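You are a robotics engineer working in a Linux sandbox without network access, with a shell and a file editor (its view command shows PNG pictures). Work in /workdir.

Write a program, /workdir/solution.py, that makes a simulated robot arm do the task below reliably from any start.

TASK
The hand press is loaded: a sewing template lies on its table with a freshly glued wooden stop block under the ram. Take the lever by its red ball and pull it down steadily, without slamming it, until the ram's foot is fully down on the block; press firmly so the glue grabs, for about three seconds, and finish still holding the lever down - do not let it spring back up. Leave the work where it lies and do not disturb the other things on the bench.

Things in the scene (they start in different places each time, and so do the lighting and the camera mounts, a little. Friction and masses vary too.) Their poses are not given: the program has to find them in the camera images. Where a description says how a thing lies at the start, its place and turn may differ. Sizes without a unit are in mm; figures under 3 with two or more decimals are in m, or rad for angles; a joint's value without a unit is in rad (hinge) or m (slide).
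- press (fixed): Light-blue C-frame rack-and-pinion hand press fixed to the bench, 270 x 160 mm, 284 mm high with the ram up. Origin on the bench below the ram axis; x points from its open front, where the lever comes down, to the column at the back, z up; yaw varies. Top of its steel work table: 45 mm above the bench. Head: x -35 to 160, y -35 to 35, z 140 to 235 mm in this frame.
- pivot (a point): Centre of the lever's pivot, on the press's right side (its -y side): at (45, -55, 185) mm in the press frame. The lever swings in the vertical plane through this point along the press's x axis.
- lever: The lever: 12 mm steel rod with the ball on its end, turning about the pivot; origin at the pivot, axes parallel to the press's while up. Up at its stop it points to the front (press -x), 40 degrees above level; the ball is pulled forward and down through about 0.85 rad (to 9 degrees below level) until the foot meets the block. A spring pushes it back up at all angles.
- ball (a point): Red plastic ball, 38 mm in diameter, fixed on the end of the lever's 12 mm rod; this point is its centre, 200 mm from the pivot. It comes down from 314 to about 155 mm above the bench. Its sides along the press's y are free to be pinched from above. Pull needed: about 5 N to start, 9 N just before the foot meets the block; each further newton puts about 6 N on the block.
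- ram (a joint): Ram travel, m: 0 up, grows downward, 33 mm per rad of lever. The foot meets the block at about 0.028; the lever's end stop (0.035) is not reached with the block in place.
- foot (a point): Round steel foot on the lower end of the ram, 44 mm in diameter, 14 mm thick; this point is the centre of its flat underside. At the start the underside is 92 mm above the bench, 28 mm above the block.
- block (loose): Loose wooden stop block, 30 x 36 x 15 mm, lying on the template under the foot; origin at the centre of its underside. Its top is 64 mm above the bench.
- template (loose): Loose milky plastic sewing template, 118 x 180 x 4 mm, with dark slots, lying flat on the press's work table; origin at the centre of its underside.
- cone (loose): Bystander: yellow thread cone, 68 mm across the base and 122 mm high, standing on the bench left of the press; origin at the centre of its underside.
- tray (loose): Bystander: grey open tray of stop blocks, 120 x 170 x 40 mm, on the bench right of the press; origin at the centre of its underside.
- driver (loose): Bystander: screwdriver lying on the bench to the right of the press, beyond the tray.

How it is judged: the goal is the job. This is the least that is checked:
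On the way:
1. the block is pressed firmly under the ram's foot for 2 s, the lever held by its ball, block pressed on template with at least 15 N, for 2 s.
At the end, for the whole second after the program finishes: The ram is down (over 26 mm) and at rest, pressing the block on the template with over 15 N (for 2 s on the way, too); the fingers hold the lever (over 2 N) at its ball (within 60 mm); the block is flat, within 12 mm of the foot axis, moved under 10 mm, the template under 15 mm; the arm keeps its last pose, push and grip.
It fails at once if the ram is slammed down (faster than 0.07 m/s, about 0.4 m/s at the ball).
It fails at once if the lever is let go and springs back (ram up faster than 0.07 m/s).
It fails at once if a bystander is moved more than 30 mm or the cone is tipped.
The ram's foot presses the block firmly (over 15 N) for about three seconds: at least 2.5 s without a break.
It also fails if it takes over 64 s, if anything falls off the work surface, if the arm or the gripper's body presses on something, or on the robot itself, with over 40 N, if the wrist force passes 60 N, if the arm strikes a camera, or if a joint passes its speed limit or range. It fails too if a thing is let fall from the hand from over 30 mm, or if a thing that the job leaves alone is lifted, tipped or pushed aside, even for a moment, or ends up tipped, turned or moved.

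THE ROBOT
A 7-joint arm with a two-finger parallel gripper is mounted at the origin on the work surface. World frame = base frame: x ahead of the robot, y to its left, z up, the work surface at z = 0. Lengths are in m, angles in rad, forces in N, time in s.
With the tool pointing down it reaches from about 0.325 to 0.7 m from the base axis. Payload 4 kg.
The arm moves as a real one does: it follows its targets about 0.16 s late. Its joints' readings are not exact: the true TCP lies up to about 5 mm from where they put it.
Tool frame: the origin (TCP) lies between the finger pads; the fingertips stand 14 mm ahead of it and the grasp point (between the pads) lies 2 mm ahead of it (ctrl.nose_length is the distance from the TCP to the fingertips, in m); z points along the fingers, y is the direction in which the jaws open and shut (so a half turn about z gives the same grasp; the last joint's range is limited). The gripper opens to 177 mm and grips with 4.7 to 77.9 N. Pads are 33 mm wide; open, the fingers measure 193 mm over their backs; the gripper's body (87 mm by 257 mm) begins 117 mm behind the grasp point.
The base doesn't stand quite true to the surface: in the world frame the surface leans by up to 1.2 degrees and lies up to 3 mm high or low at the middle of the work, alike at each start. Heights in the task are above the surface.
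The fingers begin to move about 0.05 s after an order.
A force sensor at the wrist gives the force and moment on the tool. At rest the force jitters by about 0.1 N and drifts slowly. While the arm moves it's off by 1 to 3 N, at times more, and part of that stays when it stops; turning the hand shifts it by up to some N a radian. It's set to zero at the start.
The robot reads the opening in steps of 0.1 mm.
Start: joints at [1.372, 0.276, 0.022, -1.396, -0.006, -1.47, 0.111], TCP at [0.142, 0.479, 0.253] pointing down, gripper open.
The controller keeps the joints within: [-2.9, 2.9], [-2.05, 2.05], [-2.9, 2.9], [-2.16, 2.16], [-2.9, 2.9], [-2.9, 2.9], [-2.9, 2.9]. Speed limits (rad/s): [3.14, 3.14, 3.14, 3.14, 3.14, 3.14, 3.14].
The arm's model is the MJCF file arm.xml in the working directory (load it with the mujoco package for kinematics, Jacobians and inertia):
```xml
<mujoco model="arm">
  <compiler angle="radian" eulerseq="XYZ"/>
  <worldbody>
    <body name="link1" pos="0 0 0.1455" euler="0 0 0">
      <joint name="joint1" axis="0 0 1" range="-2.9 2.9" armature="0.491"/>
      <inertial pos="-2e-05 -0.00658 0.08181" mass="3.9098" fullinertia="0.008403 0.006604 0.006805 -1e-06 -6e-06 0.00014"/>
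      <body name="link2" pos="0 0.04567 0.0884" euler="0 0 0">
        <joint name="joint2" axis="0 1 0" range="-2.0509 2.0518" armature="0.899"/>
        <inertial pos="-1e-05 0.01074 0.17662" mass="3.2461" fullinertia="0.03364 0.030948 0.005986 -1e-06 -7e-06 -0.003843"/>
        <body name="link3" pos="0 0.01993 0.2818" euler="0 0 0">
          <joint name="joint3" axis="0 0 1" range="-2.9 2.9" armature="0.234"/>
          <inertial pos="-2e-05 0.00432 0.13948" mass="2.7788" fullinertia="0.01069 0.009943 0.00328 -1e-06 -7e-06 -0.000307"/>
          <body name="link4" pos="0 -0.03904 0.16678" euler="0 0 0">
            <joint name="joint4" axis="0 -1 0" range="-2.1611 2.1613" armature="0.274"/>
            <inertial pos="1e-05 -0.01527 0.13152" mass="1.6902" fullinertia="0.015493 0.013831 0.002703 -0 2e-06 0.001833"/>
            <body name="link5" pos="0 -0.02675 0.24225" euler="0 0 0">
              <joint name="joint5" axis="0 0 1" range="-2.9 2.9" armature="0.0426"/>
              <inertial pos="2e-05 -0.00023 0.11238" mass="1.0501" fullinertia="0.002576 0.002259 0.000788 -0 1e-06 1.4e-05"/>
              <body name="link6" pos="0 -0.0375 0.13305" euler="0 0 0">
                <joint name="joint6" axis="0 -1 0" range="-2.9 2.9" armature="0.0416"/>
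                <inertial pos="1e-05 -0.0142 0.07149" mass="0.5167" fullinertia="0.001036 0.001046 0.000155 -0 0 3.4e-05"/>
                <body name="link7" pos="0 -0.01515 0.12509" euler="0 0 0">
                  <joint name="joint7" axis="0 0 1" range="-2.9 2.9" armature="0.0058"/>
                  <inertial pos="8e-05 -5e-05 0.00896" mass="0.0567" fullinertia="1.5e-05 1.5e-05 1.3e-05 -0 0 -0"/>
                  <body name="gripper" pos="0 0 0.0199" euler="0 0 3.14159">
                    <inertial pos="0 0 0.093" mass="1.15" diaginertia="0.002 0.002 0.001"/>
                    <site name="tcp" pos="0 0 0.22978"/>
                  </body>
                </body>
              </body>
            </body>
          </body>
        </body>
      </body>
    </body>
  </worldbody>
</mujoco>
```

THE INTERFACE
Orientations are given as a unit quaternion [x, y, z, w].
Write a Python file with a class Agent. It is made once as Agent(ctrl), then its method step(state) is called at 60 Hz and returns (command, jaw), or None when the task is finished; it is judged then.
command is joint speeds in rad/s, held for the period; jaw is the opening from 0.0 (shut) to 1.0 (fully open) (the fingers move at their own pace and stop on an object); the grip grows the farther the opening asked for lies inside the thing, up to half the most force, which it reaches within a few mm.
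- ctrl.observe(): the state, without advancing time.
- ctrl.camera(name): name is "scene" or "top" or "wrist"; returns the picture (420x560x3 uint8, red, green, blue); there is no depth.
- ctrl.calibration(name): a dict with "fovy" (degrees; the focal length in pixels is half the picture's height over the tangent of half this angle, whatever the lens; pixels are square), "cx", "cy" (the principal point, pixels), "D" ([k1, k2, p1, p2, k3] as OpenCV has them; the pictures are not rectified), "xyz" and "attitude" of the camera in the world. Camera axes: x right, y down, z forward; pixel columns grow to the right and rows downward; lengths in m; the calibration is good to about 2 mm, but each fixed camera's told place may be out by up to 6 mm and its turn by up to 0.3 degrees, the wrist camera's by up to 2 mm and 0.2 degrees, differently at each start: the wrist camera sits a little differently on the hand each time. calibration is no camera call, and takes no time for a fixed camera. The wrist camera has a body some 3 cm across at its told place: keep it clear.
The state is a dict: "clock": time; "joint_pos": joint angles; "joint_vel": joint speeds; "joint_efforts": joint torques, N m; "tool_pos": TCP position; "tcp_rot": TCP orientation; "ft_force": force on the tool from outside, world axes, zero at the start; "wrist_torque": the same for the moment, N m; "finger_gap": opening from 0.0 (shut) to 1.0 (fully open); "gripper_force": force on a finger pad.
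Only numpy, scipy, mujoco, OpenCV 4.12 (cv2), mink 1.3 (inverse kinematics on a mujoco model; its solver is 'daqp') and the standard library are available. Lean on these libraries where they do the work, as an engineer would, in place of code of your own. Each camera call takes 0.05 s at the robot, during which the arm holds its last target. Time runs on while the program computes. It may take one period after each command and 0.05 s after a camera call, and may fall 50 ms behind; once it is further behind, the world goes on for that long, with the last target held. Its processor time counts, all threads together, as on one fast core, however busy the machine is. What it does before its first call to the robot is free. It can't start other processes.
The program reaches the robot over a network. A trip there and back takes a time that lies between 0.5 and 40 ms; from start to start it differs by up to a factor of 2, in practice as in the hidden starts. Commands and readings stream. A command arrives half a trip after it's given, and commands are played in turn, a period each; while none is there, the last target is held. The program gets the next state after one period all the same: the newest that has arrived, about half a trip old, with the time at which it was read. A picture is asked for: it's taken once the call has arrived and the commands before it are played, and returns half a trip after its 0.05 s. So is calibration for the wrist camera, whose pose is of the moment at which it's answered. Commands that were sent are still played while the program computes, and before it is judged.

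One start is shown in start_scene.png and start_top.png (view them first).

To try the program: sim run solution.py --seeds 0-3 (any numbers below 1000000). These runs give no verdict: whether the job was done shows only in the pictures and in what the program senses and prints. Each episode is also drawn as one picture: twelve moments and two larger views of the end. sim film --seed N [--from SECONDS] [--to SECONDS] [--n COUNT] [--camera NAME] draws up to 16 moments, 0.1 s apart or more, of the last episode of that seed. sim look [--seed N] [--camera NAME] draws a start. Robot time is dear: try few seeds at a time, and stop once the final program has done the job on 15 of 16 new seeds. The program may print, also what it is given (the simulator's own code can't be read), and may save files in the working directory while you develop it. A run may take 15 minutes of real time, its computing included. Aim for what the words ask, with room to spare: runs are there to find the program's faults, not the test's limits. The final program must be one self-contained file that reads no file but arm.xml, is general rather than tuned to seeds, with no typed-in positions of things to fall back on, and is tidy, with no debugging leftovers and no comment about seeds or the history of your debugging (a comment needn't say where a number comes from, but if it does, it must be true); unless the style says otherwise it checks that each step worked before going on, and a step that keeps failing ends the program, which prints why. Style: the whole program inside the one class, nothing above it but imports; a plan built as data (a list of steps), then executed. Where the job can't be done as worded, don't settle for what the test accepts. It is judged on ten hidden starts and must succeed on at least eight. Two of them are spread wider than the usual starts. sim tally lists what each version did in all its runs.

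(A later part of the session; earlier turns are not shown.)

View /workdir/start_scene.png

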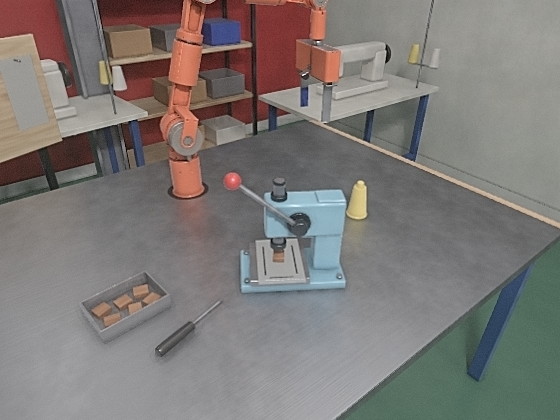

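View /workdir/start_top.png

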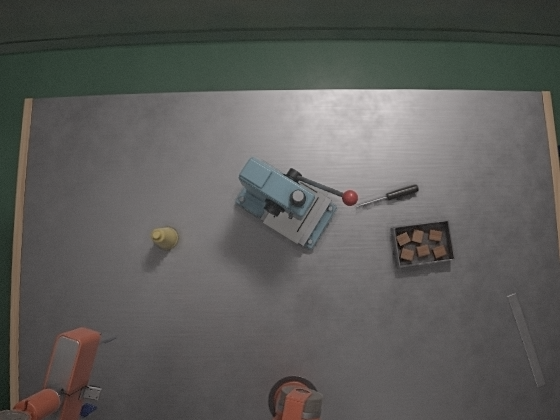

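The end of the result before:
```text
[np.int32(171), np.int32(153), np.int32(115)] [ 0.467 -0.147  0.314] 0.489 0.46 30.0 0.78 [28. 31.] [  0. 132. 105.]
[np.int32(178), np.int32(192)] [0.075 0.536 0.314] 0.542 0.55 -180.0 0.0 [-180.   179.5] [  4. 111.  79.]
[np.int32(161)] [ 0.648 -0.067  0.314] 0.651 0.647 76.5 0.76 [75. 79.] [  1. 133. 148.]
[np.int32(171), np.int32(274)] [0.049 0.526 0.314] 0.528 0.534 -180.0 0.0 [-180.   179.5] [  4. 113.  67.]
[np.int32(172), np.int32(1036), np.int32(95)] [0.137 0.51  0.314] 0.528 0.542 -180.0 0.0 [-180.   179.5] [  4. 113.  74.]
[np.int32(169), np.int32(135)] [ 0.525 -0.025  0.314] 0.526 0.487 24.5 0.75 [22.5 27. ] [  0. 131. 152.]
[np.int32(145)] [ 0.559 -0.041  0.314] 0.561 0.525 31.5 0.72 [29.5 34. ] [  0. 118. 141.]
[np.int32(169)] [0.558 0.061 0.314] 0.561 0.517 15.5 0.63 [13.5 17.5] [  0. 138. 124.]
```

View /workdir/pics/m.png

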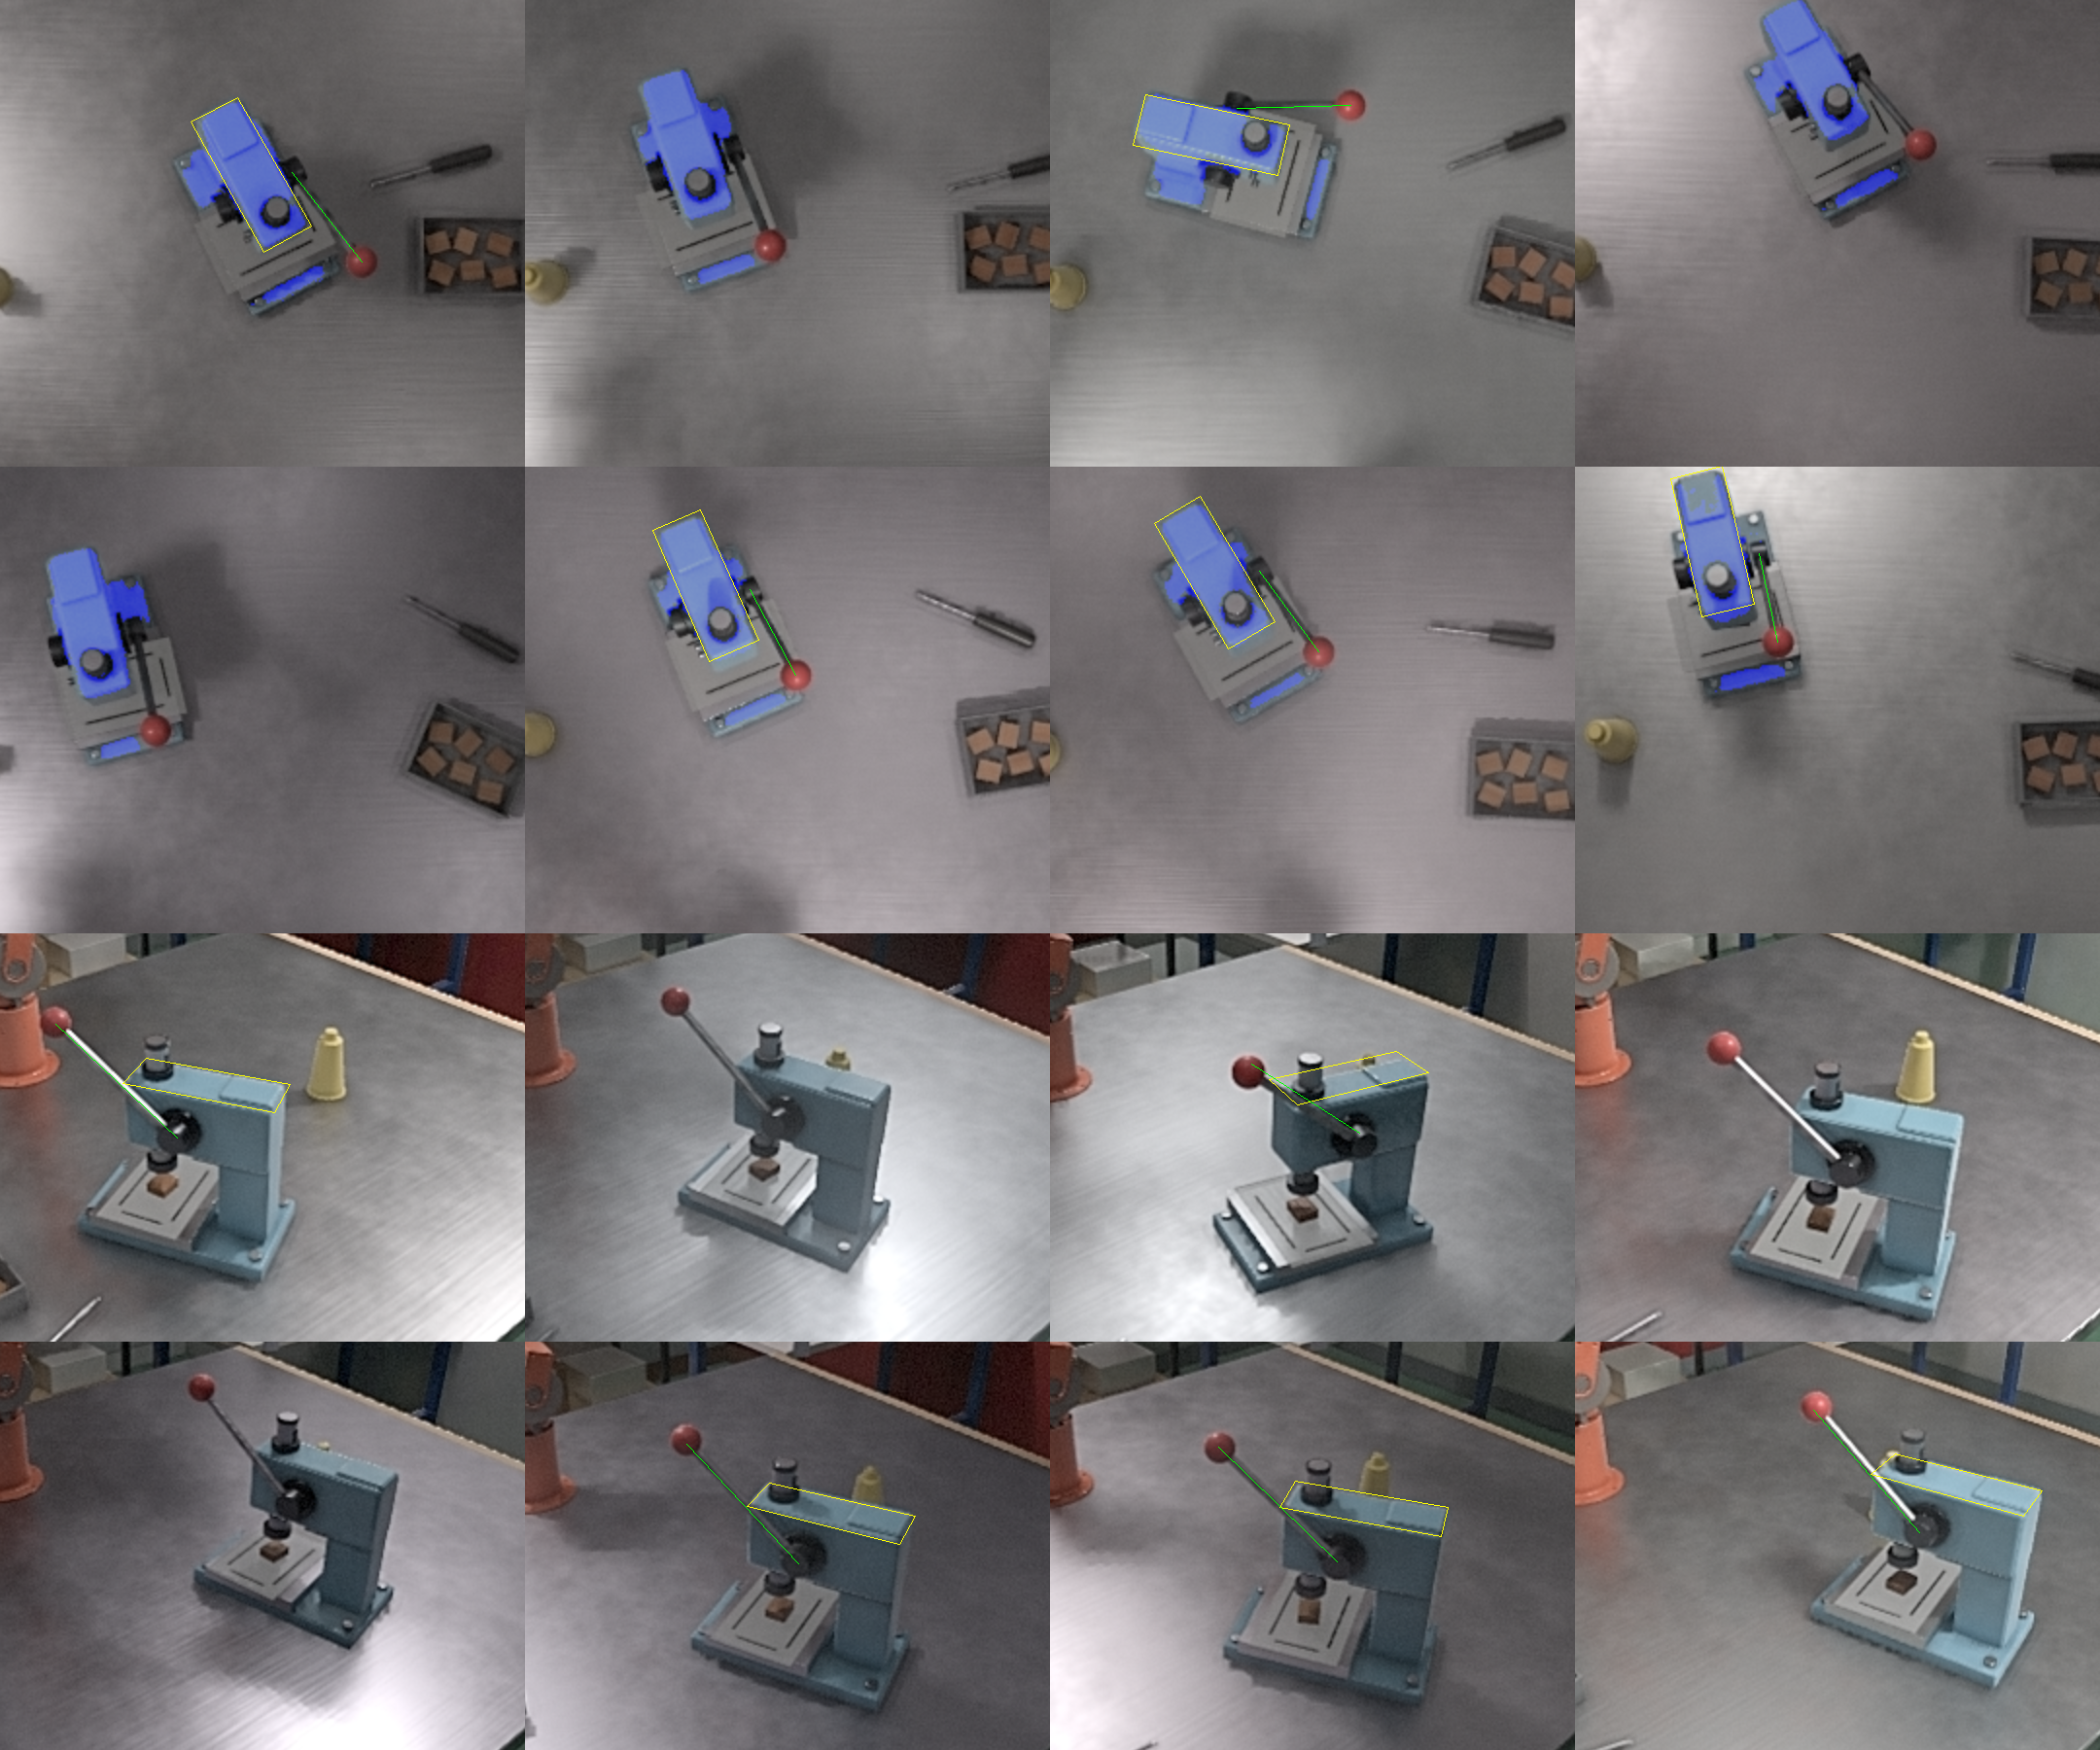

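```bash
cd /workdir; cat > solution.py <<'E'
import cv2
import mink
import mujoco
import numpy as np
from scipy.spatial.transform import Rotation


class Agent:
    """Pinches a hand press's lever by its ball, pulls it down and keeps pressing.

    The plan is a list of steps. A step is a generator that yields one joint speed
    command per period and raises StepFailed if its own check does not pass.
    """

    class StepFailed(Exception):
        """A step did not have the effect that it should have."""

    DT = 1 / 60

    # The press, in its own frame (m, rad).
    PIVOT = np.array([0.045, -0.055, 0.185])
    HEAD_X, HEAD_Y, HEAD_TOP = (-0.035, 0.160), (-0.035, 0.035), 0.235
    LEVER = 0.200
    LEVER_UP = np.radians(40)
    STROKE = 0.85
    BALL_RADIUS = 0.019

    # The hand (m).
    JAW_SPAN = 0.177
    GRASP_AHEAD = 0.002
    READY_GAP = 0.080
    HOVER = 0.075

    # The arm (rad, rad/s).
    ELBOW_STRAIGHTEST = -0.35
    JOINT_MARGIN = 0.04
    JOINT_SPEED = 1.5

    # Pulling and pressing (m, s, N).
    PULL_SPEED = 0.060
    CREEP_SPEED = 0.008
    CREEP_ZONE = 0.012
    PULL_ACCEL = 0.10
    STROKE_TOLERANCE = 0.07 * LEVER
    PRESS_FORCE = 18.0
    FIRM_FORCE = 15.0
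    PRESS_TIME = 3.0
    PRESS_GAIN = 0.0008
    YIELD_GAIN = 0.0006
    YIELD_DEADBAND = 1.5
    FORCE_LIMIT = 35.0

    def __init__(self, ctrl):
        self.ctrl = ctrl
        self.set_up_kinematics()
        self.state = ctrl.observe()
        self.arm.update(self.state["joint_pos"])
        self.posture.set_target_from_configuration(self.arm)
        self.goal = self.state["tool_pos"].copy()
        tool_x = Rotation.from_quat(self.state["tcp_rot"]).apply([1, 0, 0])
        self.goal_yaw = np.arctan2(tool_x[1], tool_x[0])
        self.gap = self.JAW_SPAN
        self.force_zero = np.zeros(3)
        self.ball = None
        self.yaw = None
        self.travel = 0.0
        self.give = np.zeros(3)

        # Name, action, tries. Once the lever is moving no step is tried twice.
        plan = [
            ("find the press", self.find_press, 3),
            ("go above the ball", self.go_above_ball, 2),
            ("sight the ball", self.sight_ball, 3),
            ("straddle the ball", self.straddle_ball, 2),
            ("pinch the ball", self.pinch_ball, 2),
            ("pull the lever down", self.pull_lever, 1),
            ("press the block", self.press_block, 1),
        ]
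        self.commands = self.execute(plan)

    def step(self, state):
        self.state = state
        speeds = next(self.commands, None)
        if speeds is None:
            return None
        return speeds, self.gap / self.JAW_SPAN

    def execute(self, plan):
        """Run the steps in turn. Giving up leaves the arm and the grip as they are."""
        for name, action, tries in plan:
            for attempt in range(1, tries + 1):
                try:
                    yield from action()
                    break
                except self.StepFailed as why:
                    print(f"Could not {name} (try {attempt} of {tries}): {why}.")
            else:
                print("Giving up.")
                return
        print(f"Done: holding the lever down with {self.pull_force():.1f} N.")

    def require(self, condition, complaint):
        if not condition:
            raise self.StepFailed(complaint)

    # ------------------------------------------------------------------ steps

    def find_press(self):
        """Find the red blob in the top view that has the press's blue head beside it."""
        yield from self.wait(0.1)
        hsv, camera = self.look("top")
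        blue = cv2.inRange(hsv, (85, 35, 35), (112, 255, 255))
        height = self.ball_in_press(0.0)[2]
        fits = []
        for centre in self.red_spheres(hsv, camera):
            ray = centre - camera["xyz"]
            ball = camera["xyz"] + ray * (height - camera["xyz"][2]) / ray[2]
            if 0.7 < np.linalg.norm(ball - camera["xyz"]) / np.linalg.norm(ray) < 1.4:
                fits.append((*self.fit_head(blue, camera, ball), ball))
        self.require(fits, "there is no red ball in the top view")
        cover, self.yaw, self.ball = max(fits, key=lambda fit: fit[0])
        self.require(cover > 0.45, "there is no blue head beside the red ball")

    def go_above_ball(self):
        above = self.ball + [0, 0, self.HOVER]
        self.gap = self.READY_GAP
        yield from self.move([*self.goal[:2], above[2]], self.goal_yaw, 0.20)
        yield from self.move(above, self.yaw, 0.25)
        yield from self.settle_at(above, 0.004)

    def sight_ball(self):
        """Measure the ball with the wrist camera, which shares the arm's position error."""
        yield from self.wait(0.2)
        self.ball = self.ball_from_wrist(0.030)

    def straddle_ball(self):
        """Lower the open fingers round the ball and centre them on it."""
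        self.force_zero = self.state["ft_force"].copy()
        yield from self.move(self.ball + [0, 0, 0.045], self.yaw, 0.08)
        yield from self.move(self.grasp_position(), self.yaw, 0.05, force_limit=10.0)
        yield from self.wait(0.4)
        self.ball = self.ball_from_wrist(0.012)
        yield from self.settle_at(self.grasp_position(), 0.0015)

    def pinch_ball(self):
        """Shut the jaws slowly, letting the hand slide along them to centre itself."""
        self.gap = 2 * self.BALL_RADIUS + 0.016
        yield from self.wait(0.6)
        yield from self.zero_force()
        across = self.press_frame().apply([0, 1, 0])
        for tick in range(self.ticks(2.2)):
            self.gap = max(self.gap - 0.018 * self.DT, 2 * self.BALL_RADIUS - 0.016)
            self.goal = self.goal + self.yield_step(across)
            self.check_force(self.FORCE_LIMIT)
            yield self.track()
        self.check_grip()

    def pull_lever(self):
        """Follow the lever's arc, slowing to a creep, until the block pushes back."""
        self.arc_origin = self.goal - self.press_frame().apply(self.ball_in_press(0.0))
        self.pull_start = self.state["tool_pos"].copy()
        stroke = self.STROKE * self.LEVER
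        speed = 0.0
        while self.pull_force() < self.FIRM_FORCE:
            to_go = max(stroke - self.CREEP_ZONE - self.travel, 0.0)
            braking = np.sqrt(self.CREEP_SPEED**2 + self.PULL_ACCEL * to_go)
            speed = min(speed + self.PULL_ACCEL * self.DT, self.PULL_SPEED, braking)
            yield self.advance(speed)
        self.require(
            self.pulled() > stroke - self.STROKE_TOLERANCE,
            f"the lever stuck after {self.pulled() / self.LEVER:.2f} rad",
        )

    def press_block(self):
        """Regulate the pull until it has been firm for the whole pressing time."""
        firm_since = self.state["clock"]
        deadline = firm_since + 4 * self.PRESS_TIME
        while self.state["clock"] - firm_since < self.PRESS_TIME:
            self.require(self.state["clock"] < deadline, "the push does not stay firm")
            if self.pull_force() < self.FIRM_FORCE:
                firm_since = self.state["clock"]
            speed = self.PRESS_GAIN * (self.PRESS_FORCE - self.pull_force())
            yield self.advance(np.clip(speed, -self.CREEP_SPEED, self.CREEP_SPEED))

    # ------------------------------------------------------------------ lever

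    def press_frame(self):
        return Rotation.from_euler("z", self.yaw)

    def ball_in_press(self, travel):
        """The ball's centre in the press frame, this far along its arc."""
        angle = self.LEVER_UP - travel / self.LEVER
        return self.PIVOT + self.LEVER * np.array([-np.cos(angle), 0, np.sin(angle)])

    def lever_axes(self):
        """World directions at the ball: along the rod, across the press, and of the pull."""
        outward = self.press_frame().apply(self.ball_in_press(self.travel) - self.PIVOT) / self.LEVER
        across = self.press_frame().apply([0, 1, 0])
        return outward, across, np.cross(outward, across)

    def grasp_position(self):
        return self.ball + [0, 0, self.GRASP_AHEAD]

    def pulled(self):
        """How far the hand has really come along the arc."""
        chord = np.linalg.norm(self.state["tool_pos"] - self.pull_start)
        return 2 * self.LEVER * np.arcsin(min(chord / (2 * self.LEVER), 1.0))

    def advance(self, speed):
        """One period along the arc, giving way to forces that are not along it."""
        self.check_grip()
        self.check_force(self.FORCE_LIMIT)
        self.require(
            self.pulled() < self.STROKE * self.LEVER + 2 * self.STROKE_TOLERANCE,
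            "the hand has gone past where the foot should meet the block",
        )
        outward, across, _ = self.lever_axes()
        self.arc_origin += self.yield_step(outward) + self.yield_step(across)
        self.travel += speed * self.DT
        self.goal = self.arc_origin + self.press_frame().apply(self.ball_in_press(self.travel))
        return self.track()

    # ------------------------------------------------------------------ touch

    def force(self):
        return self.state["ft_force"] - self.force_zero

    def pull_force(self):
        return -self.force() @ self.lever_axes()[2]

    def zero_force(self):
        readings = []
        for _ in range(self.ticks(0.2)):
            readings.append(self.state["ft_force"])
            yield self.track()
        self.force_zero = np.mean(readings, axis=0)

    def yield_step(self, axis):
        """The shift for one period that eases the force along an axis."""
        force = self.force() @ axis
        excess = force - np.clip(force, -self.YIELD_DEADBAND, self.YIELD_DEADBAND)
        return axis * self.YIELD_GAIN * excess * self.DT

    def check_force(self, limit):
        force = np.linalg.norm(self.force())
        self.require(force < limit, f"the hand met {force:.0f} N")

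    def check_grip(self):
        gap = self.state["finger_gap"] * self.JAW_SPAN
        grip = self.state["gripper_force"]
        self.require(
            abs(gap - 2 * self.BALL_RADIUS) < 0.006 and grip > 10.0,
            f"the ball is not held (opening {gap * 1000:.0f} mm, grip {grip:.0f} N)",
        )

    # ----------------------------------------------------------------- motion

    def set_up_kinematics(self):
        model = mujoco.MjModel.from_xml_path("arm.xml")
        model.jnt_range[:] += [self.JOINT_MARGIN, -self.JOINT_MARGIN]
        model.joint("joint4").range[1] = self.ELBOW_STRAIGHTEST
        self.arm = mink.Configuration(model)
        # Position outweighs attitude, so that the hand leans a little at the edge of its reach.
        self.tool = mink.FrameTask("tcp", "site", position_cost=1.0, orientation_cost=0.04)
        self.posture = mink.PostureTask(model, cost=[0, 0, 0.02, 0, 0, 0, 0])
        speeds = {model.joint(i).name: self.JOINT_SPEED for i in range(model.njnt)}
        self.limits = [mink.ConfigurationLimit(model, gain=0.2), mink.VelocityLimit(model, speeds)]

    def ticks(self, seconds):
        return int(np.ceil(seconds / self.DT))

    def track(self):
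        """Joint speeds that take the arm's target to the goal, the hand pointing down."""
        down = mink.SO3.from_rpy_radians(np.pi, 0.0, self.goal_yaw)
        self.tool.set_target(mink.SE3.from_rotation_and_translation(down, self.goal))
        speeds = mink.solve_ik(
            self.arm, [self.tool, self.posture], self.DT, "daqp", damping=1e-4, limits=self.limits
        )
        self.arm.integrate_inplace(speeds, self.DT)
        return speeds

    def wait(self, seconds):
        for _ in range(self.ticks(seconds)):
            yield self.track()

    def move(self, position, yaw, speed, force_limit=None):
        """A minimum-jerk move at this mean speed, swinging round the base rather than past it."""

        def polar(point, heading):
            return np.array([np.hypot(*point[:2]), np.arctan2(point[1], point[0]), point[2], heading])

        start, end = polar(self.goal, self.goal_yaw), polar(position, yaw)
        seconds = max(np.linalg.norm(position - self.goal) / speed, abs(yaw - self.goal_yaw), 0.4)
        for t in np.linspace(0, 1, self.ticks(seconds)):
            blend = t**3 * (10 - 15 * t + 6 * t**2)
            radius, bearing, height, self.goal_yaw = start + blend * (end - start)
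            self.goal = np.array([radius * np.cos(bearing), radius * np.sin(bearing), height])
            self.check_force(force_limit or self.FORCE_LIMIT)
            yield self.track()

    def settle_at(self, position, tolerance):
        """Trim the goal until the measured TCP rests at the position."""
        for _ in range(4):
            yield from self.wait(0.4)
            error = position - self.state["tool_pos"]
            miss = np.linalg.norm(error)
            if miss < tolerance:
                return
            self.require(miss < 0.020, f"the hand is {miss * 1000:.0f} mm from its goal")
            yield from self.move(self.goal + error, self.goal_yaw, 0.03)
        raise self.StepFailed("the hand does not settle on its goal")

    # ----------------------------------------------------------------- vision

    def look(self, name):
        """A picture in HSV, and the camera that took it."""
        picture = self.ctrl.camera(name)
        camera = dict(self.ctrl.calibration(name))
        focal = picture.shape[0] / 2 / np.tan(np.radians(camera["fovy"]) / 2)
        camera["K"] = np.array([[focal, 0, camera["cx"]], [0, focal, camera["cy"]], [0, 0, 1]])
        camera["R"] = Rotation.from_quat(camera["attitude"]).as_matrix()
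        return cv2.cvtColor(cv2.GaussianBlur(picture, (3, 3), 0), cv2.COLOR_RGB2HSV), camera

    @staticmethod
    def project(camera, points):
        local = (points - camera["xyz"]) @ camera["R"]
        return cv2.projectPoints(local, np.zeros(3), np.zeros(3), camera["K"], camera["D"])[0]

    @staticmethod
    def rays(camera, pixels):
        flat = cv2.undistortPoints(pixels.astype(float), camera["K"], camera["D"])[:, 0]
        rays = np.column_stack([flat, np.ones(len(flat))]) @ camera["R"].T
        return rays / np.linalg.norm(rays, axis=1, keepdims=True)

    def red_spheres(self, hsv, camera):
        """For each round red blob, where a sphere of the ball's size would have to be."""
        red = cv2.inRange(hsv, (0, 80, 30), (5, 255, 255)) | cv2.inRange(hsv, (168, 80, 30), (179, 255, 255))
        red = cv2.morphologyEx(red, cv2.MORPH_OPEN, np.ones((3, 3), np.uint8))
        centres = []
        for outline in cv2.findContours(red, cv2.RETR_EXTERNAL, cv2.CHAIN_APPROX_NONE)[0]:
            hull = cv2.convexHull(outline)
            radius = cv2.minEnclosingCircle(hull)[1]
            if radius < 4 or cv2.contourArea(hull) < 0.65 * np.pi * radius**2:
                continue
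            # Rays that graze a sphere form a cone: ray . axis = cos(half angle).
            rays = self.rays(camera, hull)
            axis = np.linalg.lstsq(rays, np.ones(len(rays)), rcond=None)[0]
            half_angle = np.arccos(1 / max(np.linalg.norm(axis), 1 + 1e-9))
            distance = self.BALL_RADIUS / np.sin(half_angle)
            centres.append(camera["xyz"] + distance * axis / np.linalg.norm(axis))
        return centres

    def fit_head(self, blue, camera, ball):
        """The press's yaw about the ball that lays the head's top on blue, and the share on blue."""
        xs, ys = np.meshgrid(np.linspace(*self.HEAD_X, 20), np.linspace(*self.HEAD_Y, 10))
        top = np.column_stack([xs.ravel(), ys.ravel(), np.full(xs.size, self.HEAD_TOP)])
        top -= self.ball_in_press(0.0)
        yaws = np.radians(np.arange(-180, 180))
        points = ball + top @ Rotation.from_euler("z", -yaws[:, None]).as_matrix()
        pixels = self.project(camera, points.reshape(-1, 3)).reshape(len(yaws), -1, 2)
        cover = cv2.remap(blue, pixels.astype(np.float32), None, cv2.INTER_LINEAR).mean(axis=1) / 255
        best = cover >= cover.max() - 0.03
        return cover.max(), np.angle(np.exp(1j * yaws[best]).sum())

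    def ball_from_wrist(self, tolerance):
        hsv, camera = self.look("wrist")
        near = [c for c in self.red_spheres(hsv, camera) if np.linalg.norm(c - self.ball) < tolerance]
        self.require(len(near) == 1, "the wrist camera does not see the ball where it should be")
        return near[0]
E
cat > dbg.txt <<'E'


import pickle, time
_A = Agent
class Agent(_A):
    def __init__(s, c):
        s.L=[]; s.P=[]; s.ph=''
        super().__init__(c)
    def look(s, n):
        h,c=super().look(n); s.P.append((n,h,c,s.state['clock'])); return h,c
    def ball_from_wrist(s,t):
        b=super().ball_from_wrist(t); print('ball',s.ball.round(4),'->',b.round(4),'yaw',np.degrees(s.yaw).round(1)); return b
    def execute(s, plan):
        def w(n,a):
            def f():
                s.ph=n; yield from a()
            return f
        yield from super().execute([(n,w(n,a),k) for n,a,k in plan])
    def step(s, st):
        r=super().step(st)
        s.L.append(dict(st,ph=s.ph,goal=s.goal.copy(),F=s.force(),travel=s.travel,ax=s.lever_axes() if s.yaw is not None else np.eye(3),qc=s.arm.q.copy(),gap=s.gap))
        if r is None:
            for n in('wrist','scene'): s.look(n)
            fn='data/r%d.pkl'%time.time_ns(); pickle.dump((s.L,s.P),open(fn,'wb'))
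            if hasattr(s,'pull_start'): print(fn,'pulled rad %.3f'%(s.pulled()/.2),'F',(np.array(s.lever_axes())@s.force()).round(1),'grip',round(st['gripper_force'],1))
        return r
E
cat > plot.py <<'E'
import sys,pickle,numpy as np
L,P=pickle.load(open(sys.argv[1],'rb'))
for l in L[::int(sys.argv[2]) if len(sys.argv)>2 else 15]:
    print('%5.2f %-10s'%(l['clock'],l['ph'][:10]),(l['tool_pos']*1e3).round(1),((l['goal']-l['tool_pos'])*1e3).round(1),'F',(np.array(l['ax'])@l['F']).round(1),'tr %.1f gap %.1f/%.1f g %.1f'%(l['travel']*1e3,l['finger_gap']*177,l['gap']*1e3,l['gripper_force']))
E
cat solution.py dbg.txt > dev.py; sim run dev.py --seeds 0
```

```text
seed 0: ran (20.26 s, 0.1 s of it while the program computed)
  peaks (forces smoothed over 0.04 s; joint_speed as a share of its limit): {'wrist_N': 20.19, 'joint_speed': 0.33}
  printed:
    ball [ 0.483  -0.0116  0.3136] -> [ 0.4701 -0.014   0.3045] yaw 20.5
    ball [ 0.4701 -0.014   0.3045] -> [ 0.4706 -0.0147  0.3062] yaw 20.5
    Done: holding the lever down with 17.5 N.
    data/r1799216954085354325.pkl pulled rad 0.856 F [  1.1   1.4 -17.5] grip 38.6
seed 0 drawn, picture: /workdir/pics/film_9_0.png
1 run
```

```bash
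cd /workdir; f=$(ls data/r*|tail -1); python plot.py $f; cat > views.py <<'E'
import sys,pickle,numpy as np,cv2
rows=[]
for f in sys.argv[1:]:
    L,P=pickle.load(open(f,'rb'))
    rows.append(np.hstack([cv2.cvtColor(p[1],cv2.COLOR_HSV2BGR) for p in (P[1],P[2],P[-2],P[-1])]))
cv2.imwrite('pics/m.png',np.vstack(rows))
E
python views.py $f
```

View /workdir/pics/film_9_0.png

View /workdir/pics/m.png

```text
 0.00 find the p [139.5 481.1 252.3] [0. 0. 0.] F [0. 0. 0.] tr 0.0 gap 177.0/177.0 g 0.0
 0.35 go above t [140.6 480.4 253.4] [-1.1  0.7  9.7] F [-0.3  0.1  0.2] tr 0.0 gap 164.7/80.0 g 0.0
 0.60 go above t [141.1 480.1 287.9] [-1.6  1.  57.5] F [-0.5 -0.1  1.3] tr 0.0 gap 115.9/80.0 g 0.0
 0.85 go above t [142.4 480.7 367.9] [-2.9  0.4 20.6] F [ 0.9 -0.8 -1.4] tr 0.0 gap 80.8/80.0 g 0.0
 1.10 go above t [142.6 479.2 388.9] [ 1.   0.6 -0.3] F [-0.2 -0.1 -0.1] tr 0.0 gap 80.1/80.0 g 0.0
 1.35 go above t [152.5 475.8 389. ] [20.3 -6.6 -0.4] F [-0.1  0.7  0.9] tr 0.0 gap 80.1/80.0 g 0.0
 1.60 go above t [194.  460.4 389. ] [ 42.1 -21.9  -0.4] F [-0.1  1.4 -0. ] tr 0.0 gap 80.1/80.0 g 0.0
 1.85 go above t [265.9 420.4 387.9] [ 55.1 -43.4   0.6] F [-1.   0.2 -0.2] tr 0.0 gap 80.1/80.0 g 0.0
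 2.10 go above t [351.1 347.9 387.9] [ 50.5 -64.1   0.7] F [-0.1  0.3 -0.9] tr 0.0 gap 80.1/80.0 g 0.0
 2.35 go above t [423.8 247.6 387.9] [ 31.9 -72.    0.7] F [-1.4 -0.6 -0.5] tr 0.0 gap 80.1/80.0 g 0.0
 2.60 go above t [467.3 139.3 388. ] [ 11.9 -59.9   0.6] F [-0.6 -1.6 -0.1] tr 0.0 gap 80.1/80.0 g 0.0
 2.85 go above t [482.2  52.1 388.2] [  1.5 -35.7   0.4] F [-0.4 -2.4 -0.8] tr 0.0 gap 80.1/80.0 g 0.0
 3.10 go above t [483.5   0.9 388.3] [ -0.4 -10.    0.3] F [-0.9 -1.3 -1. ] tr 0.0 gap 80.1/80.0 g 0.0
 3.35 go above t [482.3 -14.1 388.6] [ 0.7  2.5 -0.1] F [-0.4 -1.3 -0.4] tr 0.0 gap 80.1/80.0 g 0.0
 3.60 go above t [482.  -12.8 388.8] [ 0.9  1.2 -0.2] F [-0.7 -1.   0.1] tr 0.0 gap 80.1/80.0 g 0.0
 3.85 sight the  [481.9 -13.3 388.7] [ 1.   1.7 -0.2] F [-0.6 -1.2 -0.4] tr 0.0 gap 80.1/80.0 g 0.0
 4.16 straddle t [481.8 -14.1 387.5] [ -2.9   1.7 -11.3] F [ 0.4 -0.2 -0.8] tr 0.0 gap 80.1/80.0 g 0.0
 4.41 straddle t [474.2 -15.5 364.8] [ -4.    1.6 -14.9] F [0.1 1.  0.1] tr 0.0 gap 80.1/80.0 g 0.0
 4.66 straddle t [468.3 -16.6 350.7] [ 1.8  2.6 -4.2] F [ 0.2  0.1 -0.2] tr 0.0 gap 80.1/80.0 g 0.0
 4.91 straddle t [468.9 -16.5 340.9] [  1.2   2.5 -13.7] F [ 0.   0.1 -0.7] tr 0.0 gap 80.1/80.0 g 0.0
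 5.16 straddle t [469.  -16.4 320.1] [  1.1   2.4 -11.3] F [0.3 0.2 0.9] tr 0.0 gap 80.1/80.0 g 0.0
 5.41 straddle t [469.  -16.5 308.1] [ 1.1  2.5 -1.6] F [-0.1  0.6 -0.1] tr 0.0 gap 80.1/80.0 g 0.0
 5.66 straddle t [469.1 -16.5 306.8] [ 1.   2.5 -0.3] F [-0.   0.2 -0.4] tr 0.0 gap 80.1/80.0 g 0.0
 5.97 straddle t [469.1 -16.5 306.7] [ 1.   2.5 -0.2] F [ 0.2  0.1 -0.3] tr 0.0 gap 80.1/80.0 g 0.0
 6.22 straddle t [469.1 -16.5 306.7] [ 1.   2.6 -0.2] F [ 0.1  0.2 -0.2] tr 0.0 gap 80.1/80.0 g 0.0
 6.47 straddle t [469.1 -16.5 306.7] [2.3 4.  1.1] F [ 0.2  0.3 -0.3] tr 0.0 gap 80.1/80.0 g 0.0
 6.72 straddle t [470.  -15.7 308.5] [ 1.7  3.5 -0.5] F [ 0.2  0.4 -0.4] tr 0.0 gap 80.1/80.0 g 0.0
 6.97 straddle t [470.5 -15.  308.3] [ 1.2  2.7 -0.3] F [ 0.3  0.5 -0.1] tr 0.0 gap 80.1/80.0 g 0.0
 7.22 pinch the  [470.6 -14.7 308.1] [ 1.   2.5 -0.1] F [ 0.2  0.6 -0.1] tr 0.0 gap 57.8/54.0 g 0.0
 7.47 pinch the  [470.7 -14.6 308.1] [ 1.   2.4 -0.1] F [ 0.1  0.3 -0.2] tr 0.0 gap 54.0/54.0 g 0.0
 7.72 pinch the  [470.6 -14.7 308.1] [ 1.   2.5 -0.1] F [-0.1  0.4 -0.3] tr 0.0 gap 54.0/54.0 g 0.0
 7.97 pinch the  [470.6 -14.7 308.1] [ 1.   2.5 -0.1] F [-0.   0.   0.1] tr 0.0 gap 52.5/50.7 g 0.0
 8.22 pinch the  [470.6 -14.7 308.1] [ 1.   2.4 -0.1] F [ 0.1 -0.  -0. ] tr 0.0 gap 48.2/46.2 g 0.0
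 8.47 pinch the  [470.6 -14.7 308.1] [ 1.   2.4 -0.1] F [ 0.1  0.1 -0. ] tr 0.0 gap 43.6/41.7 g 0.0
 8.72 pinch the  [470.6 -14.5 308.1] [ 1.1  2.3 -0.1] F [ 0.2  1.3 -0.3] tr 0.0 gap 39.1/37.2 g 0.6
 8.97 pinch the  [470.4 -13.8 308. ] [ 1.2  1.9 -0.1] F [ 0.3  2.6 -0.3] tr 0.0 gap 36.4/32.7 g 38.9
 9.22 pinch the  [470.3 -13.8 308.1] [ 1.1  2.  -0.1] F [ 0.3  2.5 -0.3] tr 0.0 gap 36.4/28.2 g 38.9
 9.47 pinch the  [470.3 -13.8 308.1] [ 1.1  2.1 -0.1] F [ 0.2  2.5 -0.3] tr 0.0 gap 36.4/23.7 g 38.9
 9.72 pinch the  [470.3 -13.8 308. ] [ 1.1  2.3 -0. ] F [ 0.3  2.5 -0.2] tr 0.0 gap 36.4/22.0 g 38.9
 9.97 pinch the  [470.3 -13.8 308.1] [ 1.   2.4 -0.1] F [ 0.2  2.8 -0.1] tr 0.0 gap 36.4/22.0 g 38.9
10.22 pull the l [470.3 -13.8 308. ] [-0.9  2.  -2.2] F [ 4.1  3.7 -2.2] tr 2.9 gap 36.4/22.0 g 38.9
10.47 pull the l [468.5 -14.4 305.6] [-4.8  0.7 -6.6] F [ 4.8  2.3 -6.8] tr 12.1 gap 36.4/22.0 g 38.8
10.72 pull the l [462.5 -16.4 297.3] [ -6.9  -0.3 -10. ] F [ 4.9  1.9 -8.1] tr 26.5 gap 36.4/22.0 g 38.8
10.97 pull the l [455.1 -18.9 285.4] [ -6.9  -0.3 -10.9] F [ 3.   3.9 -7.9] tr 41.5 gap 36.4/22.0 g 38.8
11.22 pull the l [448.1 -21.2 272.5] [ -6.4  -0.  -11.3] F [ 2.6  5.  -7.3] tr 56.5 gap 36.4/22.0 g 38.9
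11.47 pull the l [442.  -23.1 259. ] [ -5.8   0.3 -11.7] F [ 2.2  4.4 -7.7] tr 71.5 gap 36.4/22.0 g 38.9
11.72 pull the l [436.9 -24.8 245. ] [ -5.    0.7 -12. ] F [ 1.7  3.8 -8.9] tr 86.5 gap 36.4/22.0 g 38.9
11.97 pull the l [432.7 -26.  230.7] [ -4.2   1.1 -12.3] F [ 1.2  3.7 -8.7] tr 101.5 gap 36.4/22.0 g 38.9
12.22 pull the l [429.7 -26.9 216.3] [ -3.4   1.5 -12.7] F [ 1.3  3.5 -9.4] tr 116.5 gap 36.4/22.0 g 38.9
12.47 pull the l [427.7 -27.4 202.7] [ -2.6   1.9 -13.6] F [ 0.9  3.4 -9.7] tr 131.0 gap 36.4/22.0 g 38.8
12.72 pull the l [426.6 -27.6 189.1] [ -1.7   2.2 -11.7] F [ 1.3  2.2 -9.5] tr 142.7 gap 36.3/22.0 g 38.8
12.97 pull the l [426.4 -27.6 178.4] [-1.3  2.3 -9.5] F [  1.    2.  -10.4] tr 151.2 gap 36.3/22.0 g 38.8
13.22 pull the l [426.5 -27.4 170.8] [-1.1  2.5 -7.2] F [  0.9   3.  -10.1] tr 156.5 gap 36.3/22.0 g 38.8
13.47 pull the l [426.8 -27.4 166.5] [-1.3  2.8 -5.4] F [  0.8   4.3 -10.1] tr 159.0 gap 36.3/22.0 g 38.8
13.72 pull the l [426.9 -27.3 164.3] [-1.3  3.2 -5.1] F [  0.3   4.  -10. ] tr 161.0 gap 36.3/22.0 g 38.8
13.97 pull the l [427.  -27.2 162.3] [-1.4  3.4 -5.1] F [  0.8   2.7 -10.5] tr 163.0 gap 36.3/22.0 g 38.8
14.22 pull the l [427.2 -27.1 160.3] [-1.4  3.5 -5.1] F [  0.5   2.3 -10.3] tr 165.0 gap 36.3/22.0 g 38.8
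14.47 pull the l [427.4 -27.  158.3] [-1.4  3.6 -5.1] F [  0.4   1.8 -10.4] tr 167.0 gap 36.3/22.0 g 38.8
14.72 pull the l [427.6 -26.9 156.3] [-1.3  3.7 -5.1] F [  0.6   1.7 -10.2] tr 169.0 gap 36.3/22.0 g 38.8
14.97 pull the l [427.8 -26.8 154.3] [-1.3  3.7 -5.1] F [  0.5   1.9 -10.4] tr 171.0 gap 36.3/22.0 g 38.8
15.22 pull the l [428.1 -26.7 152.3] [-1.2  3.8 -5.1] F [  0.5   1.7 -10.4] tr 173.0 gap 36.3/22.0 g 38.8
15.47 pull the l [428.3 -26.6 150.4] [-1.1  3.8 -5.1] F [  0.6   1.7 -10.3] tr 175.0 gap 36.3/22.0 g 38.8
15.72 pull the l [428.6 -26.5 148.4] [-1.1  3.8 -5.1] F [ -0.2   1.9 -11.7] tr 177.0 gap 36.3/22.0 g 38.7
15.97 press the  [428.7 -26.5 147.8] [-1.2  4.  -5. ] F [  0.9   3.4 -19.5] tr 177.6 gap 36.3/22.0 g 38.6
16.22 press the  [428.7 -26.4 147.8] [-1.3  4.2 -4.6] F [  1.2   3.  -20.1] tr 177.2 gap 36.3/22.0 g 38.6
16.47 press the  [428.6 -26.4 147.8] [-1.4  4.4 -4.2] F [  1.7   2.7 -19.8] tr 176.8 gap 36.3/22.0 g 38.6
16.72 press the  [428.7 -26.4 147.8] [-1.6  4.5 -3.9] F [  1.6   2.6 -19.8] tr 176.4 gap 36.3/22.0 g 38.6
16.97 press the  [428.7 -26.4 147.8] [-1.7  4.6 -3.6] F [  1.8   2.3 -19.5] tr 176.1 gap 36.3/22.0 g 38.6
17.22 press the  [428.7 -26.4 147.8] [-1.8  4.7 -3.3] F [  1.6   2.2 -19.4] tr 175.8 gap 36.3/22.0 g 38.6
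17.47 press the  [428.7 -26.4 147.8] [-1.9  4.7 -3. ] F [  1.7   2.  -19.4] tr 175.5 gap 36.3/22.0 g 38.6
17.72 press the  [428.7 -26.4 147.8] [-2.   4.8 -2.8] F [  1.7   2.4 -19.1] tr 175.3 gap 36.3/22.0 g 38.6
17.97 press the  [428.7 -26.4 147.9] [-2.1  4.8 -2.7] F [  1.5   1.8 -18.5] tr 175.1 gap 36.3/22.0 g 38.6
18.22 press the  [428.6 -26.5 147.9] [-2.1  4.9 -2.7] F [  1.    1.4 -17.8] tr 175.1 gap 36.3/22.0 g 38.6
18.47 press the  [428.6 -26.4 147.9] [-2.1  4.9 -2.8] F [  1.    1.4 -17.6] tr 175.1 gap 36.3/22.0 g 38.6
18.72 press the  [428.6 -26.4 147.9] [-2.1  4.9 -2.8] F [  1.    1.5 -17.8] tr 175.2 gap 36.3/22.0 g 38.6
```

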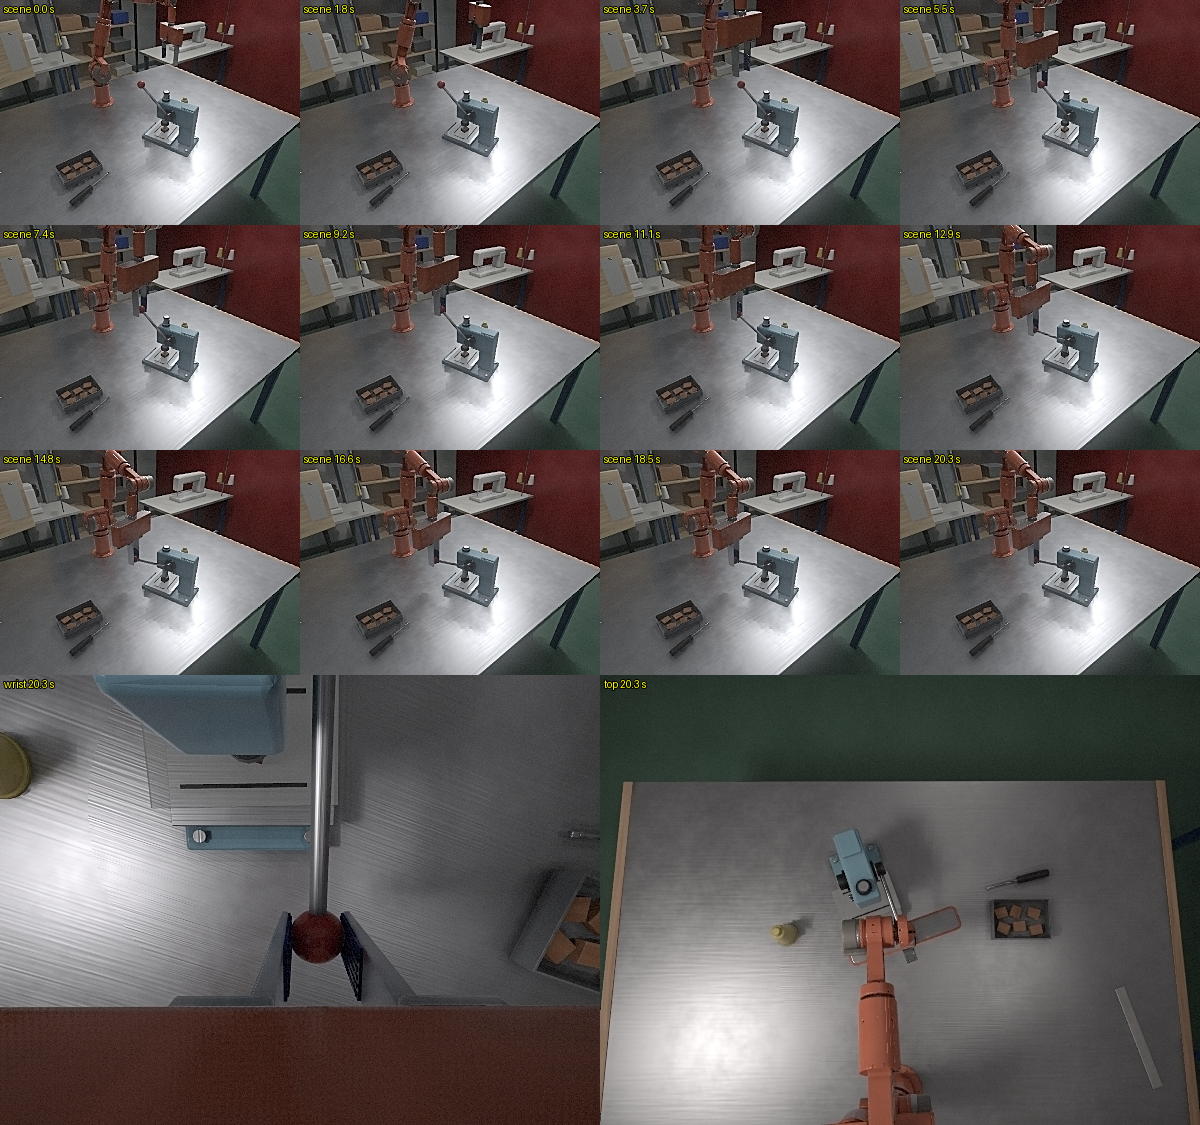

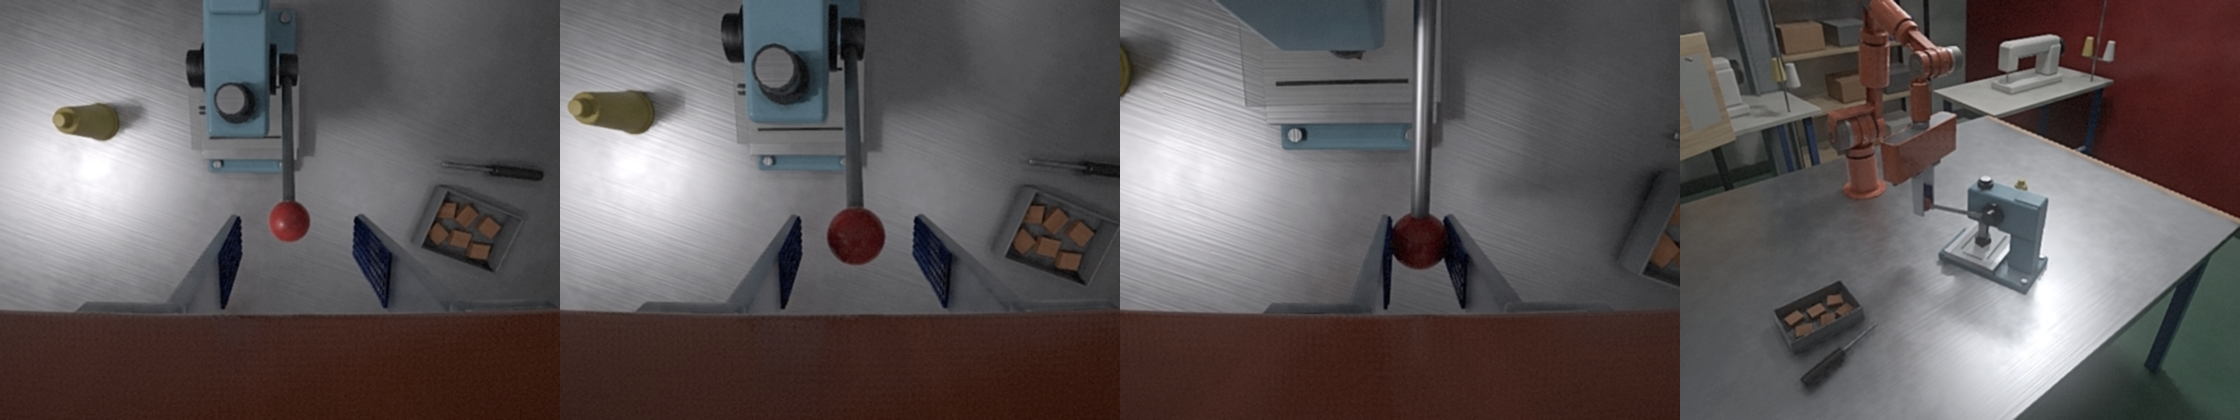

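```bash
cd /workdir; python - <<'E'
s=open('solution.py').read()
def r(a,b):
    global s
    assert s.count(a)==1,a
    s=s.replace(a,b)
r('''    PRESS_FORCE = 18.0
    FIRM_FORCE = 15.0
''','''    FREE_PULL_RANGE = (8.0, 13.0)
    PRESS_EXTRA = 8.0  # pull beyond the free pull; the block gets about six times this
    FIRM_EXTRA = 5.0
''')
r('''        self.give = np.zeros(3)
''','''        self.arc_origin = None
        self.pull_start = None
        self.free_pull = None
''')
r('''            ("sight the ball", self.sight_ball, 3),
            ("straddle the ball", self.straddle_ball, 2),''','''            ("sight the ball", self.sight_ball, 3),
            ("straddle the ball", self.straddle_ball, 3),''')
r('''            ("press the block", self''','''            ("land the foot", self.land_foot, 1),
            ("press the block", self''')
r("self.ball_from_wrist(0.030)","self.ball_from_wrist(0.045)")
r('''        self.force_zero = self.state["ft_force"].copy()
        yield from self.move(self.ball + [0, 0, 0.045], self.yaw, 0.08)
        yield from self.move(self.grasp_position(), self.yaw, 0.05, force_limit=10.0)
        yield from self.wait(0.4)
        self.ball = self.ball_from_wrist(0.012)
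''','''        yield from self.move(self.ball + [0, 0, self.APPROACH], self.yaw, 0.08)
        yield from self.wait(0.4)
        yield from self.zero_force()
        self.ball = self.ball_from_wrist(0.020)
        yield from self.move(self.grasp_position(), self.yaw, 0.05, force_limit=10.0)
''')
r('''    HOVER = 0.075
''','''    HOVER = 0.075
    APPROACH = 0.045
''')
a=s.index("    def pull_lever"); b=s.index("    # ------------------------------------------------------------------ lever")
s=s[:a]+'''    def pull_lever(self):
        """Follow the lever's arc to just short of the block, noting the pull that this takes."""
        self.arc_origin = self.goal - self.press_frame().apply(self.ball_in_press(0.0))
        self.pull_start = self.state["tool_pos"].copy()
        speed, pulls = 0.0, []
        while (to_go := self.STROKE - self.CREEP_ZONE - self.travel) > 0:
            braking = np.sqrt(self.CREEP_SPEED**2 + self.PULL_ACCEL * to_go)
            speed = min(speed + self.PULL_ACCEL * self.DT, self.PULL_SPEED, braking)
            pulls.append(self.pull_force())
            self.require(pulls[-1] < self.STUCK_PULL, "the lever is stuck")
            yield self.advance(speed)
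        self.free_pull = np.clip(np.median(pulls[-self.ticks(0.5):]), *self.FREE_PULL_RANGE)

    def land_foot(self):
        """Creep on until the block pushes back, which must be at the end of the stroke."""
        while self.extra_pull() < self.FIRM_EXTRA:
            yield self.advance(self.CREEP_SPEED)
        self.require(
            self.pulled() > self.STROKE - self.STROKE_TOLERANCE,
            f"the lever stopped after only {self.pulled() / self.LEVER:.2f} rad",
        )

    def press_block(self):
        """Regulate the pull until it has been firm for the whole pressing time."""
        firm_since = self.state["clock"]
        deadline = firm_since + 4 * self.PRESS_TIME
        while self.state["clock"] - firm_since < self.PRESS_TIME:
            self.require(self.state["clock"] < deadline, "the push does not stay firm")
            if self.extra_pull() < self.FIRM_EXTRA:
                firm_since = self.state["clock"]
            speed = self.PRESS_GAIN * (self.PRESS_EXTRA - self.extra_pull())
            yield self.advance(np.clip(speed, -self.CREEP_SPEED, self.CREEP_SPEED))

'''+s[b:]
r("    STROKE = 0.85\n","    STROKE = 0.85 * LEVER  # along the ball's arc\n")
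r("self.STROKE * self.LEVER + 2","self.STROKE + 2")
r("    STROKE_TOLERANCE = 0.07 * LEVER\n","    STROKE_TOLERANCE = 0.012\n")
r("    FORCE_LIMIT = 35.0\n","    STUCK_PULL = 25.0\n    FORCE_LIMIT = 35.0\n")
r('''    def zero_force(self):''','''    def extra_pull(self):
        return self.pull_force() - self.free_pull

    def zero_force(self):''')
open('solution.py','w').write(s)
E
sed -i "s/if hasattr(s,'pull_start'): print(fn,/if s.free_pull is not None: print(fn,'free %.1f'%s.free_pull,/" dbg.txt
cat solution.py dbg.txt > dev.py; sim run dev.py --seeds 1-2;  sim run dev.py --seeds 5
```

```text
seed 1: ran (21.97 s, 0.11 s of it while the program computed)
  peaks (forces smoothed over 0.04 s; joint_speed as a share of its limit): {'wrist_N': 20.89, 'joint_speed': 0.33}
  printed:
    ball [ 0.6471 -0.067   0.3136] -> [ 0.6494 -0.0806  0.3003] yaw 78.0
    ball [ 0.6494 -0.0806  0.3003] -> [ 0.6484 -0.0797  0.3024] yaw 78.0
    Done: holding the lever down with 17.3 N.
    data/r1799217020800544884.pkl free 9.5 pulled rad 0.858 F [ -2.4   1.5 -17.3] grip 38.9
seed 2: ran (20.94 s, 0.14 s of it while the program computed)
  peaks (forces smoothed over 0.04 s; joint_speed as a share of its limit): {'wrist_N': 20.22, 'joint_speed': 0.33}
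  printed:
    ball [ 0.4668 -0.1462  0.3136] -> [ 0.4535 -0.1495  0.2996] yaw 30.0
    ball [ 0.4535 -0.1495  0.2996] -> [ 0.4546 -0.149   0.303 ] yaw 30.0
    Done: holding the lever down with 17.8 N.
    data/r1799217020849922259.pkl free 9.8 pulled rad 0.855 F [ -1.6   1.4 -17.8] grip 38.6
seed 1 drawn, picture: /workdir/pics/film_11_1.png
seed 2 drawn, picture: /workdir/pics/film_11_2.png
2 run
seed 5: ran (19.95 s, 0.05 s of it while the program computed)
  peaks (forces smoothed over 0.04 s; joint_speed as a share of its limit): {'wrist_N': 19.96, 'joint_speed': 0.33}
  printed:
    ball [0.4527 0.1004 0.3136] -> [0.4477 0.0989 0.3058] yaw 15.5
    ball [0.4477 0.0989 0.3058] -> [0.447  0.0983 0.303 ] yaw 15.5
    Done: holding the lever down with 17.8 N.
    data/r1799217034890234281.pkl free 9.9 pulled rad 0.858 F [ -0.1   1.4 -17.8] grip 38.9
seed 5 drawn, picture: /workdir/pics/film_12_5.png
1 run
```

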